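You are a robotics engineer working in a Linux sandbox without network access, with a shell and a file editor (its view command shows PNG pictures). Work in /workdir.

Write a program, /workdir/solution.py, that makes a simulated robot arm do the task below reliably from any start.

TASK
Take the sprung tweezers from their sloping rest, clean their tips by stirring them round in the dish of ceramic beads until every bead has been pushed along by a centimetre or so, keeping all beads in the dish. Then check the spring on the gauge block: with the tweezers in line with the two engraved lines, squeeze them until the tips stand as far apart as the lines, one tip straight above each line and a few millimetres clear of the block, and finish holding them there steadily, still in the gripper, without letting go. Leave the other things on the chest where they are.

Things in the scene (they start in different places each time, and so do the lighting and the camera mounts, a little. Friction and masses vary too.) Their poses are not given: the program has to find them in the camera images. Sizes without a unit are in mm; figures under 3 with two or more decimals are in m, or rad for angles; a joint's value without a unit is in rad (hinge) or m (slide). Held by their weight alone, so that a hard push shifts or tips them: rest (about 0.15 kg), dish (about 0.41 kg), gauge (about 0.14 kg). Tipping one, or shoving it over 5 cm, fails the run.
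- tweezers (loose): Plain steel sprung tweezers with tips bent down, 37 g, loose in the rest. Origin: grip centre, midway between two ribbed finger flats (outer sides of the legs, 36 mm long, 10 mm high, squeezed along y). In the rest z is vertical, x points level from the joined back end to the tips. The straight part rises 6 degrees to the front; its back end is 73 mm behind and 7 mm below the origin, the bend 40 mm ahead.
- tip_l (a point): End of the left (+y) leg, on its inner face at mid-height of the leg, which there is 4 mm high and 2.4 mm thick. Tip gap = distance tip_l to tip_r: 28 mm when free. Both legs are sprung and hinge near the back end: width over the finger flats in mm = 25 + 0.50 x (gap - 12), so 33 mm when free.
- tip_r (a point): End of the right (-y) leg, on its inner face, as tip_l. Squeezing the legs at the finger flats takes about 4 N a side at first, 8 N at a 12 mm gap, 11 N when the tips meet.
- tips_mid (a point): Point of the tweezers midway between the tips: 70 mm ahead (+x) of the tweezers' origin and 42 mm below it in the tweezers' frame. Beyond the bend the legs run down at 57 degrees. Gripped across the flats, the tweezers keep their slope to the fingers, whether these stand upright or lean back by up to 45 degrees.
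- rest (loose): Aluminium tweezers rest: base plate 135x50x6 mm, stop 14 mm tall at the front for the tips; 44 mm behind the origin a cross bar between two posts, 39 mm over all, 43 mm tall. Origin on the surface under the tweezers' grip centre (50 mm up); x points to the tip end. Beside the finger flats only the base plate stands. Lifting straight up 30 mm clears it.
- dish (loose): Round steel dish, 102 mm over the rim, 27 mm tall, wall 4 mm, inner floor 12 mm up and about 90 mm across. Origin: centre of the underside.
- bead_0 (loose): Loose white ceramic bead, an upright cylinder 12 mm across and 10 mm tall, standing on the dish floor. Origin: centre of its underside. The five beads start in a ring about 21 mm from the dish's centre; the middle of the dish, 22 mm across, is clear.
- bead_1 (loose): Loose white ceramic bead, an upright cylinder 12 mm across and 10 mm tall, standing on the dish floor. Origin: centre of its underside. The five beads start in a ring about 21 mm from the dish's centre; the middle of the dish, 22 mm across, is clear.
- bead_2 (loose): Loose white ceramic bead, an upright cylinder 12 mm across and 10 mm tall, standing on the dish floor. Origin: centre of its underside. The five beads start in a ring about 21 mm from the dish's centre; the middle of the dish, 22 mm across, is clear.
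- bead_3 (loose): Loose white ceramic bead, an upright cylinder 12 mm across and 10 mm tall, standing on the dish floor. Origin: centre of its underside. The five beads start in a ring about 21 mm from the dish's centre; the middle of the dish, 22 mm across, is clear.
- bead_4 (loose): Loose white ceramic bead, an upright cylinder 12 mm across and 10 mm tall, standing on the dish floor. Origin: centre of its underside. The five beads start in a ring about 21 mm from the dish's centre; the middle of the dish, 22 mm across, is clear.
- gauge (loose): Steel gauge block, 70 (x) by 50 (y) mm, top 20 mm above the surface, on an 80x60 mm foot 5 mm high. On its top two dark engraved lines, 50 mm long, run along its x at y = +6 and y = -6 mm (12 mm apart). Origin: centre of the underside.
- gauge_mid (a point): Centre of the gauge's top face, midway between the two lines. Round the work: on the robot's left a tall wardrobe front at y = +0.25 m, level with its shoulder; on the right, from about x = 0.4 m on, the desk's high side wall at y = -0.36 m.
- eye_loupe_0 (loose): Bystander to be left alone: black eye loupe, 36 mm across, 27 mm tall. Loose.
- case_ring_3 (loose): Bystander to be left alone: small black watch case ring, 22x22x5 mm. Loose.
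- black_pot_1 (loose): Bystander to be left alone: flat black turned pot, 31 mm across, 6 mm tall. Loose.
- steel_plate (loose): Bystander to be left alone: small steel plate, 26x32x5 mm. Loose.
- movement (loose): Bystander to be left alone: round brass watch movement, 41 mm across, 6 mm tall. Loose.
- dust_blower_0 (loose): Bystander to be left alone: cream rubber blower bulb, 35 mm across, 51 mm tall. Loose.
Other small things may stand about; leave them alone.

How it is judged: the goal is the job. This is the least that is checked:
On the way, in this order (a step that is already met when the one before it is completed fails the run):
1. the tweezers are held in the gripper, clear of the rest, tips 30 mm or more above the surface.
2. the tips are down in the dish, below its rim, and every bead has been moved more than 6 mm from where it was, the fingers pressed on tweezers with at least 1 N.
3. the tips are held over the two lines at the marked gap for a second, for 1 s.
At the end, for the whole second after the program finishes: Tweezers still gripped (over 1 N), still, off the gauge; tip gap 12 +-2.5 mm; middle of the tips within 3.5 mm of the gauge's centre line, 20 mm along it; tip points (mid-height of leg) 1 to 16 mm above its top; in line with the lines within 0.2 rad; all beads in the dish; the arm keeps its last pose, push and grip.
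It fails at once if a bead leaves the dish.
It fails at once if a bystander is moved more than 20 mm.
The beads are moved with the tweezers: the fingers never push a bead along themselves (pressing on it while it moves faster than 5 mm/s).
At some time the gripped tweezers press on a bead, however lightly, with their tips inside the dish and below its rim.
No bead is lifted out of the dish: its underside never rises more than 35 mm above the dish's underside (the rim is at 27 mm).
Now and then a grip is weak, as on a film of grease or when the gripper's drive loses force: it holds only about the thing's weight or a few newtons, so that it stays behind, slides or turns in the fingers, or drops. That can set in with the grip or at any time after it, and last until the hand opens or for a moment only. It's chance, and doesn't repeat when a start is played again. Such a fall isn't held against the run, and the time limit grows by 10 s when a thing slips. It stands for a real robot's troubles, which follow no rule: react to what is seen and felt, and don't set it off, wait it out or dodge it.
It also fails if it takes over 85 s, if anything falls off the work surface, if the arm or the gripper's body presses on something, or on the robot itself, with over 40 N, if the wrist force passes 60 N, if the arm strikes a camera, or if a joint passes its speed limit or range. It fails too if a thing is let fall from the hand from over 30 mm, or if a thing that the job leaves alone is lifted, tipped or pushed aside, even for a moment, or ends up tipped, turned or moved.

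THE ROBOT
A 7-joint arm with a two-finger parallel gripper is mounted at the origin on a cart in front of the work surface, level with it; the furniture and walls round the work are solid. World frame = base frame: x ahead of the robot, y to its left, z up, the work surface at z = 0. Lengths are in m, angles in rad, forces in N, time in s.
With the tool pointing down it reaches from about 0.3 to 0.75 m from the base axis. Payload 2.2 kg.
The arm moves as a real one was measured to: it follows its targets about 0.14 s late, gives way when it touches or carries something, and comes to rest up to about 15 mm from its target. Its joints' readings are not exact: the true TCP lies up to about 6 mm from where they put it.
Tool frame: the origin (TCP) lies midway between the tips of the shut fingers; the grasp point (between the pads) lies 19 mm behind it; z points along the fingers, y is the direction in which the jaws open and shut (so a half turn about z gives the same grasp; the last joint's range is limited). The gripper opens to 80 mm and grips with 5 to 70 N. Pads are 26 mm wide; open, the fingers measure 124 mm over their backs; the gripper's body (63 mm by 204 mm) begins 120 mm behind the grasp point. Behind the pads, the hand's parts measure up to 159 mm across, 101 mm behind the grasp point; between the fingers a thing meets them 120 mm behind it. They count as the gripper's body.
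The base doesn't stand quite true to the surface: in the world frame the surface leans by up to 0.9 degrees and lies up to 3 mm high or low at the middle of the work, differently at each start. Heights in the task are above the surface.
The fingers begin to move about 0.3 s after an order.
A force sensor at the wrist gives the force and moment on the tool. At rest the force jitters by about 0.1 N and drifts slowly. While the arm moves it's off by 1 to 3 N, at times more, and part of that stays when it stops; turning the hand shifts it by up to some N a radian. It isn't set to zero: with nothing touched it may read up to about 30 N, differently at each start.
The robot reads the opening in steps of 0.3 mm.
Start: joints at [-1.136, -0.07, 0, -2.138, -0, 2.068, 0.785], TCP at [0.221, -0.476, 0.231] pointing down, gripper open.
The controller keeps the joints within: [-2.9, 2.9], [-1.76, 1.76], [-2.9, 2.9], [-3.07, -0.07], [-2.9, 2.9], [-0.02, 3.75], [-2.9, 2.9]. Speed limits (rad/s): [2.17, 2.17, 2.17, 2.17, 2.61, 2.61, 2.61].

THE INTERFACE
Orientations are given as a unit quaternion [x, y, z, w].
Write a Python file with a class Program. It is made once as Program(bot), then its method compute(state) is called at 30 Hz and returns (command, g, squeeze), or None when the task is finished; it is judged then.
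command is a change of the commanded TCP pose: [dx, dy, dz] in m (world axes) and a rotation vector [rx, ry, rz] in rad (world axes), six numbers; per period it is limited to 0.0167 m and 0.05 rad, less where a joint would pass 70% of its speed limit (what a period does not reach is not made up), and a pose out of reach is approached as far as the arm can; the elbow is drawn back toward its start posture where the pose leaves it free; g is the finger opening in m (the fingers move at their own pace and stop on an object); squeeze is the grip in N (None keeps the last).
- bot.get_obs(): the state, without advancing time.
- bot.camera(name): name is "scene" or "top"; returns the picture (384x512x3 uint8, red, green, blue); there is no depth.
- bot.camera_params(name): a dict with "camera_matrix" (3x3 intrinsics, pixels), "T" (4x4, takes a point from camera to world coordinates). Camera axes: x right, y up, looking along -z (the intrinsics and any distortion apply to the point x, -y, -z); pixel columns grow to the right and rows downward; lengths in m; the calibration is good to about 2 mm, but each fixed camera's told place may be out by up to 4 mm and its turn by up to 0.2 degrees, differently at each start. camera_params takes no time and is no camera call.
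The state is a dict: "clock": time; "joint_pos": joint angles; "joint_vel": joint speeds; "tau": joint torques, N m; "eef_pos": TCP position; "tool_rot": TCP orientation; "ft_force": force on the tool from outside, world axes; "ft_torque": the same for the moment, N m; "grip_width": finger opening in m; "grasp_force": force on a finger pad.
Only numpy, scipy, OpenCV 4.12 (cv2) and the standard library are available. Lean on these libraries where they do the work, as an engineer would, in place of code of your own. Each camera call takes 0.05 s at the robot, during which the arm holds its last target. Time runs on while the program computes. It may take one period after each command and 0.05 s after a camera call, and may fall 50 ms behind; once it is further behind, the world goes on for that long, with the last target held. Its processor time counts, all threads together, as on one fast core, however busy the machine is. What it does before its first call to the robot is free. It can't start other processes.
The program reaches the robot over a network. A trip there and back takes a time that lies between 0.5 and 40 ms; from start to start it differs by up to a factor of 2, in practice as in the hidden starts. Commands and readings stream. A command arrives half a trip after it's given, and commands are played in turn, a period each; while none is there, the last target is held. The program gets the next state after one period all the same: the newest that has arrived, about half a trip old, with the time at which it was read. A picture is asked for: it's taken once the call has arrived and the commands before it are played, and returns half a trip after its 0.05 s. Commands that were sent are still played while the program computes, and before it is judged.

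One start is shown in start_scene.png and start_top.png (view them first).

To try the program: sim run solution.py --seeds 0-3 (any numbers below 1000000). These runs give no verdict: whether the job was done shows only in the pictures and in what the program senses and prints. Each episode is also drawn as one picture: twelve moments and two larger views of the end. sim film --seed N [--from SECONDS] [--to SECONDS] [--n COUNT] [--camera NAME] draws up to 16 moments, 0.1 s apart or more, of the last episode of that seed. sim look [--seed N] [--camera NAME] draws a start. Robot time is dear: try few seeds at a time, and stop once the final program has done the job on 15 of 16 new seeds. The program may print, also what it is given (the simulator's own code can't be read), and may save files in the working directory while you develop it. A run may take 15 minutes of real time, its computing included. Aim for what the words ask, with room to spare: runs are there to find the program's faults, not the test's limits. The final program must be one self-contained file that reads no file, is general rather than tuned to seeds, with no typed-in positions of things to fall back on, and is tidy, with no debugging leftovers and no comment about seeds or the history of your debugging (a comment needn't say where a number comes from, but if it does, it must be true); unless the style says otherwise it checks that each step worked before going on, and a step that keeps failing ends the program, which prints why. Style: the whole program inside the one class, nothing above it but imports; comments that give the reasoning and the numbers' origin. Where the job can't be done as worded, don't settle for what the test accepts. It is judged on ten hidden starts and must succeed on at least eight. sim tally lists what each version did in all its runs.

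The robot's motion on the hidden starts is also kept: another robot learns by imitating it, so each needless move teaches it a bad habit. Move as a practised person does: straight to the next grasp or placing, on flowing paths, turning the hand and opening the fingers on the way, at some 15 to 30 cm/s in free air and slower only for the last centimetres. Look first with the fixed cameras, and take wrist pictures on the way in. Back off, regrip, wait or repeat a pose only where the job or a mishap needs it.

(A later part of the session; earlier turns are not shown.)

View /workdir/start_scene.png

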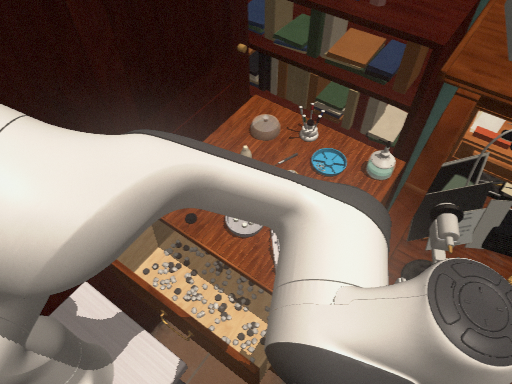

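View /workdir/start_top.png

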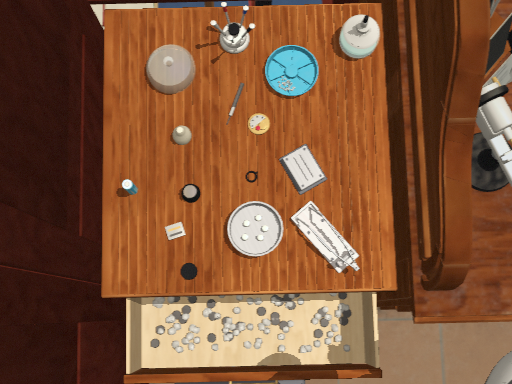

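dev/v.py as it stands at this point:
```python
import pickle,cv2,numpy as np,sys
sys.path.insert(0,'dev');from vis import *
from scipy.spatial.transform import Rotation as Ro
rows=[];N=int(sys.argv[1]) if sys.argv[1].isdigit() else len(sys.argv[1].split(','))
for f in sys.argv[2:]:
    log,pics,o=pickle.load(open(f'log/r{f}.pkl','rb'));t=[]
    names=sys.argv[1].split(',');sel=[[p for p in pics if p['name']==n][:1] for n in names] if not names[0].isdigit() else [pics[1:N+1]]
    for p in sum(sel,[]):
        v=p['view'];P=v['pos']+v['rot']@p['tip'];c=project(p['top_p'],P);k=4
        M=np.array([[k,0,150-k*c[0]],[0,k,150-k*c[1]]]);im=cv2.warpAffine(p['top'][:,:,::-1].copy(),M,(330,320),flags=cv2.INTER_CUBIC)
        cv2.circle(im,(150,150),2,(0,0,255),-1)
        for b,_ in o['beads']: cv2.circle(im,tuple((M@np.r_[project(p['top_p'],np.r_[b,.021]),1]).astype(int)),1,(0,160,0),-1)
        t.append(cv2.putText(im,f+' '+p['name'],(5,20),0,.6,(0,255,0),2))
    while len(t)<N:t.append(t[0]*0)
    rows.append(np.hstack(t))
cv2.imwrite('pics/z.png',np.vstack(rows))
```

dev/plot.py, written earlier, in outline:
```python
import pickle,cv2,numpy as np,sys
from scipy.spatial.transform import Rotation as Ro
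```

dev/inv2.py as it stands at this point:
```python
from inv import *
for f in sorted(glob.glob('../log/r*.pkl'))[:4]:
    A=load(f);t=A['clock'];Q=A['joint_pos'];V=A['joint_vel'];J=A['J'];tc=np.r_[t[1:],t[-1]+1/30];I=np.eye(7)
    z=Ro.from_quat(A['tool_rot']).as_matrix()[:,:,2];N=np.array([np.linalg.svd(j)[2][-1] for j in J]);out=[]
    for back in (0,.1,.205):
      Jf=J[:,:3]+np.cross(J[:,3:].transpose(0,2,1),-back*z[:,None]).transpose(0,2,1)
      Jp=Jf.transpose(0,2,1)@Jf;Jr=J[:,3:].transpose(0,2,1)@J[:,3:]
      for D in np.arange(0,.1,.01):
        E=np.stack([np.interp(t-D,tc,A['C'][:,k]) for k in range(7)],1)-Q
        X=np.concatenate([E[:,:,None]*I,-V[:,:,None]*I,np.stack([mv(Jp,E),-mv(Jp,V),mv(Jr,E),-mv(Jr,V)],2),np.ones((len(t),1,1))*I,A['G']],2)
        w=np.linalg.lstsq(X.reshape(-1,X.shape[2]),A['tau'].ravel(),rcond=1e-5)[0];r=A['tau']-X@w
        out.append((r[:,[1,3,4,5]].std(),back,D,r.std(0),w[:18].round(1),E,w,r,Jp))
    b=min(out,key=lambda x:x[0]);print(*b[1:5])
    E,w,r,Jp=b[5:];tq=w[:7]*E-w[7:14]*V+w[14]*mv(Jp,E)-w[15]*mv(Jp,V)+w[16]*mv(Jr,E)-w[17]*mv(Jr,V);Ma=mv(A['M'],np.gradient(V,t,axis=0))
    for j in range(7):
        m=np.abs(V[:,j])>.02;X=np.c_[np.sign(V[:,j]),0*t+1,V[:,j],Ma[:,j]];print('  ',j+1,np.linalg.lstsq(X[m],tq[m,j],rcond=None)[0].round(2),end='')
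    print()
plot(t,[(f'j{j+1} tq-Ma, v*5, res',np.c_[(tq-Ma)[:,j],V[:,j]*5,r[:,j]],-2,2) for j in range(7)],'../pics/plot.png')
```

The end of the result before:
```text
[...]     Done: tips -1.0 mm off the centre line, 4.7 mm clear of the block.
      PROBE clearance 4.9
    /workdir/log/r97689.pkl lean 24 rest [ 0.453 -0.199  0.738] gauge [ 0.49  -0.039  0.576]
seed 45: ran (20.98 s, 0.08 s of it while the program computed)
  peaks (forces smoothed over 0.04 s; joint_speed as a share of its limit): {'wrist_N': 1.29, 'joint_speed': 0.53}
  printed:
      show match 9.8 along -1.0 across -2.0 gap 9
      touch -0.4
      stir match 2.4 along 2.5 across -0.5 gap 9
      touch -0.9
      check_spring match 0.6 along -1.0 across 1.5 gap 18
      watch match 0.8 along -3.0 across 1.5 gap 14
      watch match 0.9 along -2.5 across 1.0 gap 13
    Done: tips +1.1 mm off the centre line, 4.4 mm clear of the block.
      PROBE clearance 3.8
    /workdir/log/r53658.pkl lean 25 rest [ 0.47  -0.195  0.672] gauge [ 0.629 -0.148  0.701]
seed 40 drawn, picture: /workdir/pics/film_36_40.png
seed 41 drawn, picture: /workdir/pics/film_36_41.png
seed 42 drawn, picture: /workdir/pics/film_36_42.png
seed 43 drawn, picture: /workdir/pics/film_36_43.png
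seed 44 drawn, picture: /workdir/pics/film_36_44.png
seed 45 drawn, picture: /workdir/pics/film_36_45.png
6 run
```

```bash
cd /workdir; python3 dev/v.py show,stir,check_spring,watch,end 65286 61147 42752 84866 97689 53658; python3 dev/plot.py log/r65286.pkl
```

View /workdir/pics/z.png

View /workdir/pics/plot.png

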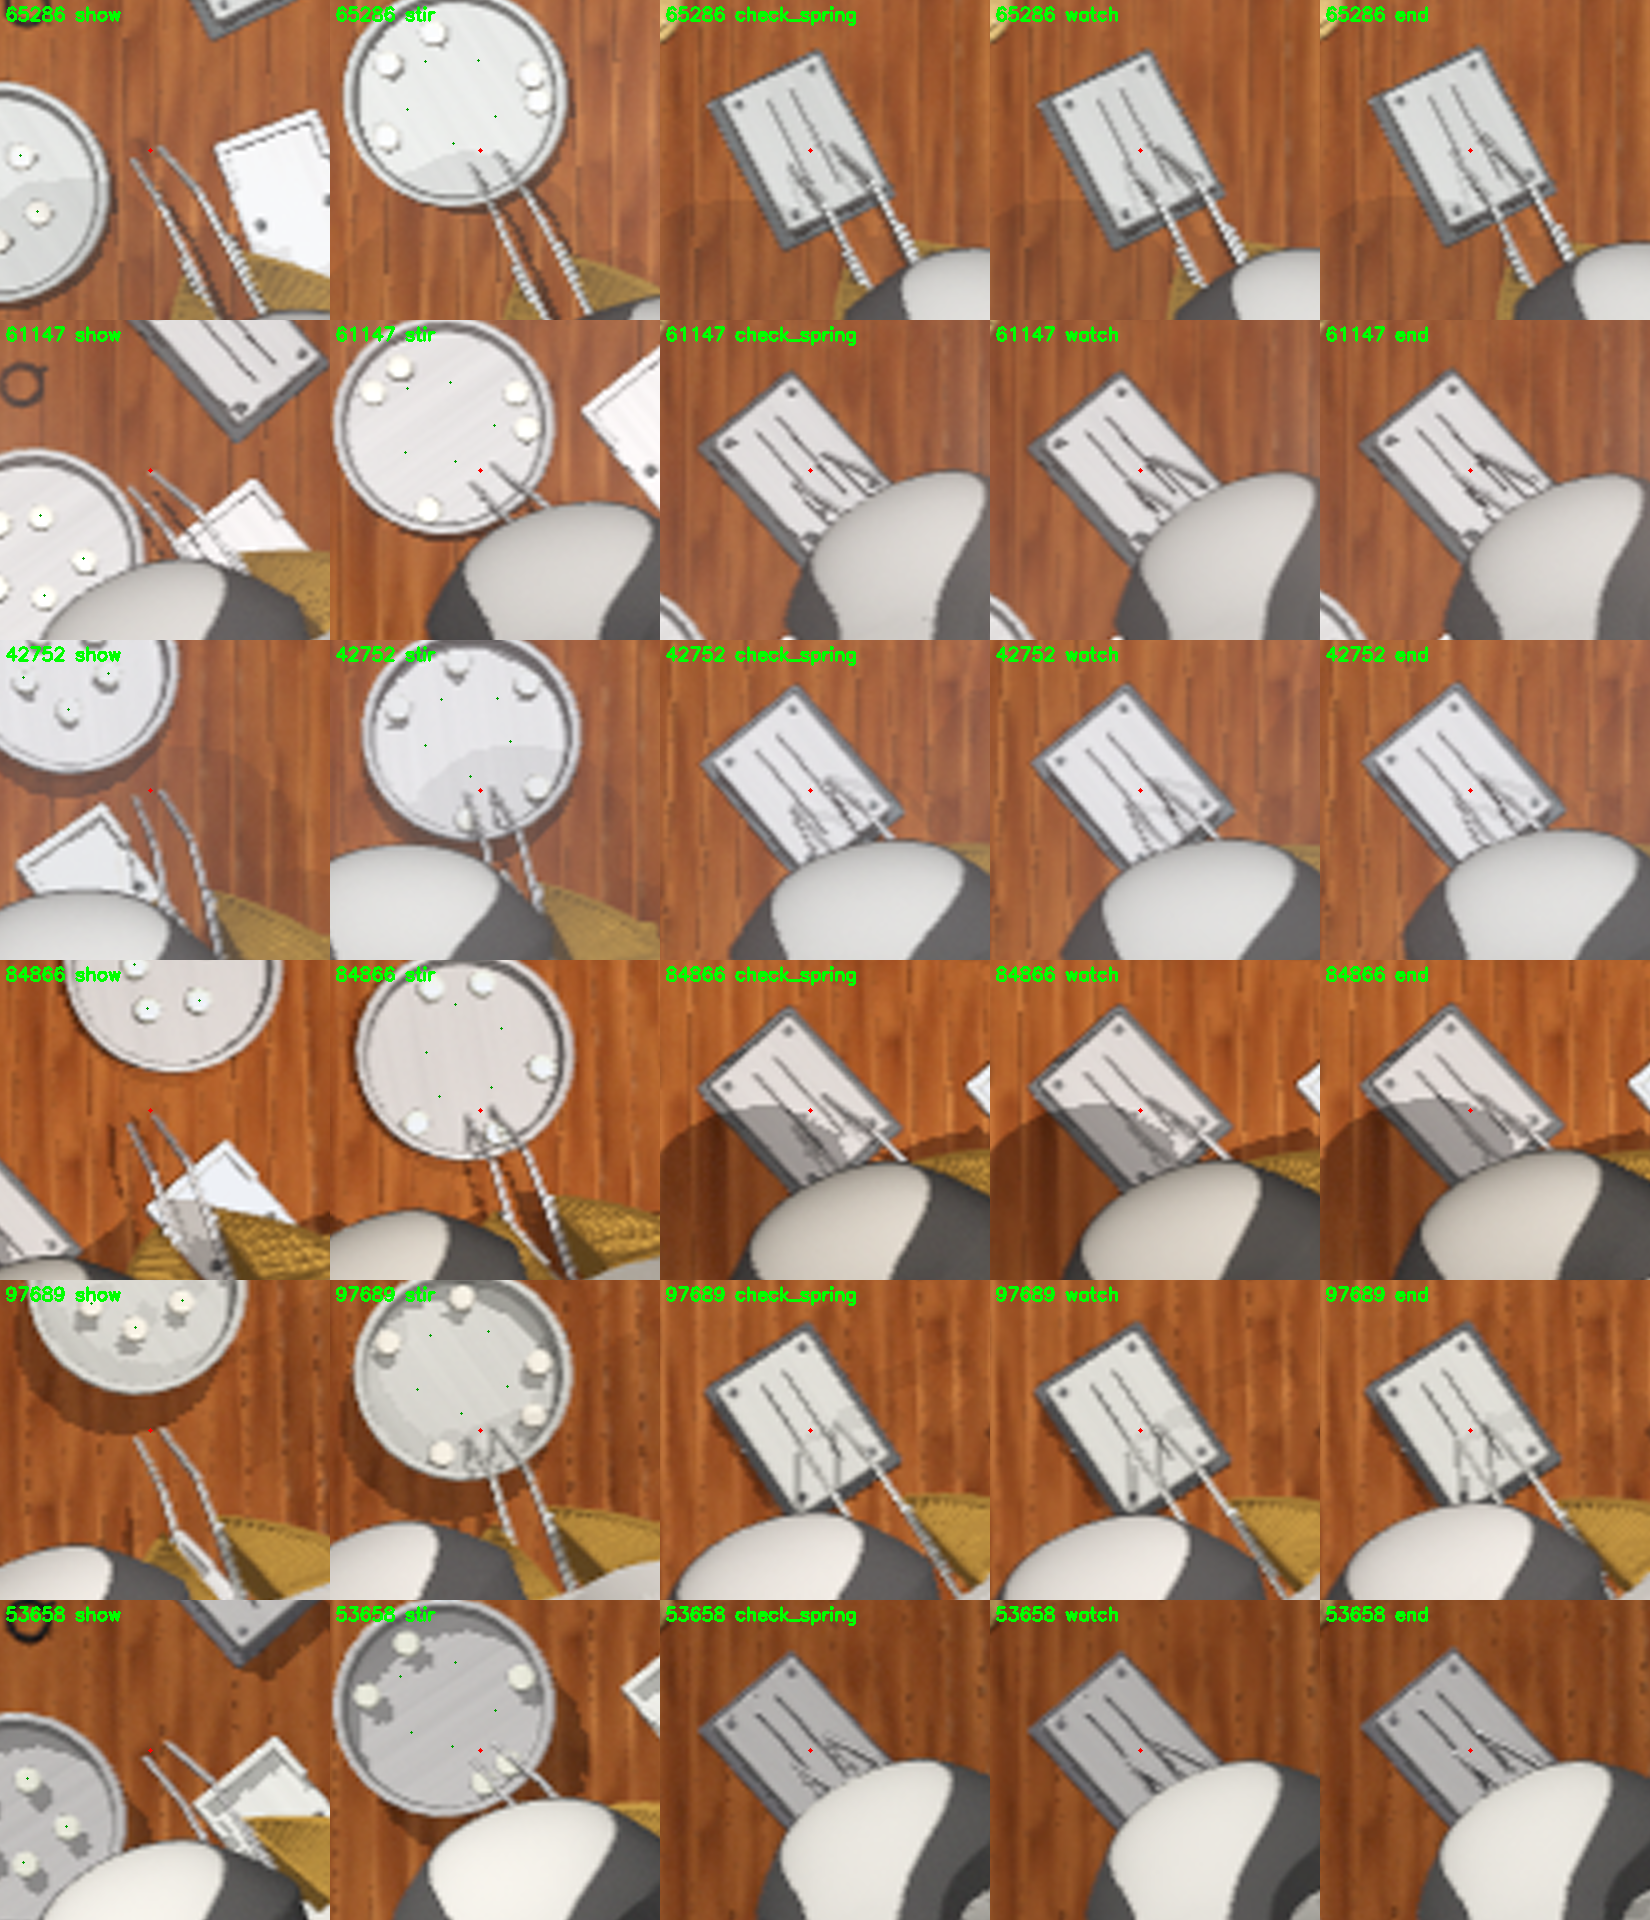

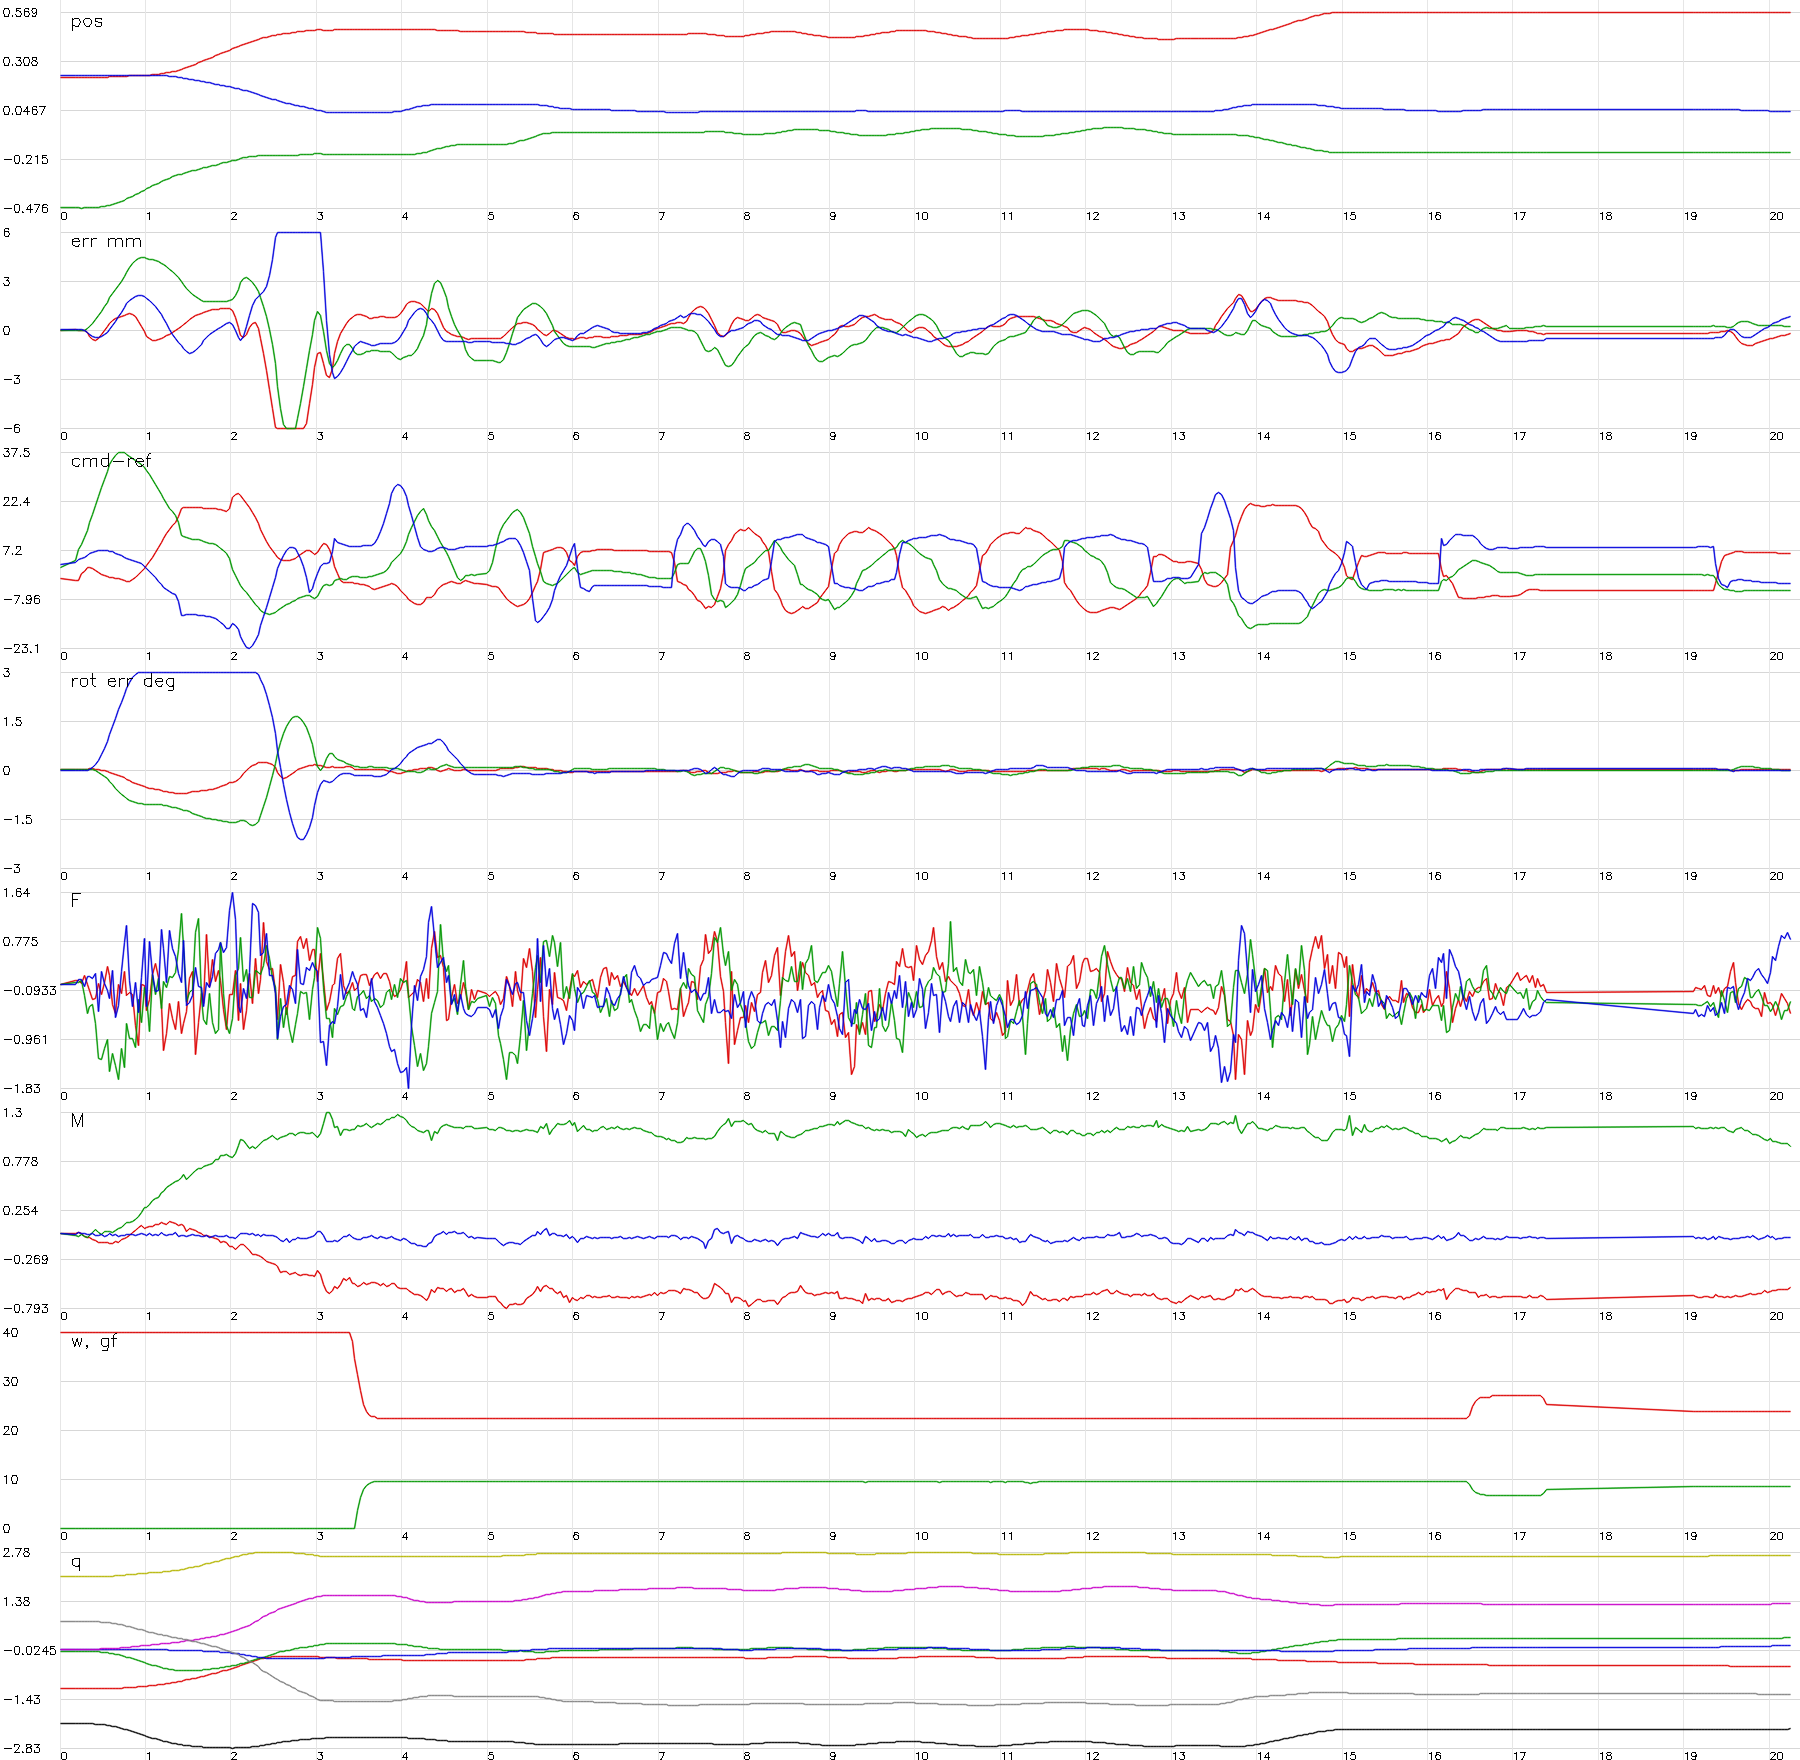

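```bash
cd /workdir/dev; cat > tch.py <<'E'
import pickle,glob,numpy as np,sys
from plot import plot
from scipy.spatial.transform import Rotation as Ro
import cv2
im=np.full((900,1800,3),255,'u1');k=0
for f in sorted(glob.glob('../log/r*.pkl'))[:int(sys.argv[1])]:
    log,pics,o=pickle.load(open(f,'rb'));A={k:np.array([l[k] for l in log]) for k in log[0]}
    dz=np.diff(A['ref'][:,2]);m=np.abs(dz+.0006)<1e-7;e=np.flatnonzero(m[:-1]&~m[1:]);out=[]
    for j in e:
        i=j
        while m[i]: i-=1
        if j-i<5: continue
        i-=3;s=slice(i,j+10);R=Ro.from_quat(A['tool_rot'][j]).as_matrix();lv=(R@(pics[-1]['tip']+[0,0,.205]))[:2];M=A['ft_torque'][s];F=(M[:,0]*lv[1]-M[:,1]*lv[0])/(lv@lv);F-=np.median(F[:j-i]);Fz=A['ft_force'][s,2]-np.median(A['ft_force'][i:j,2]);z=(A['eef_pos'][i,2]-A['eef_pos'][s,2])*1e3
        x0,y0=(k%6)*300+10,(k//6)*300+220;k+=1
        for v in (0,.7,1.4): cv2.line(im,(x0,int(y0-v*110)),(x0+280,int(y0-v*110)),(200,)*3)
        for v in range(0,21,5): cv2.line(im,(x0+v*13,y0-200),(x0+v*13,y0+40),(220,)*3)
        for Y,c in ((Fz,(0,0,255)),(F,(0,0,0))): cv2.polylines(im,[np.c_[x0+z*13,y0-Y*110].astype('i')],False,c,1,cv2.LINE_AA)
        cv2.putText(im,f[-9:-4]+' %d'%np.degrees(o['lean']),(x0,y0-190),0,.5,(0,0,0))
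cv2.imwrite('../pics/plot.png',im)
E
python3 tch.py 6
```

View /workdir/pics/plot.png

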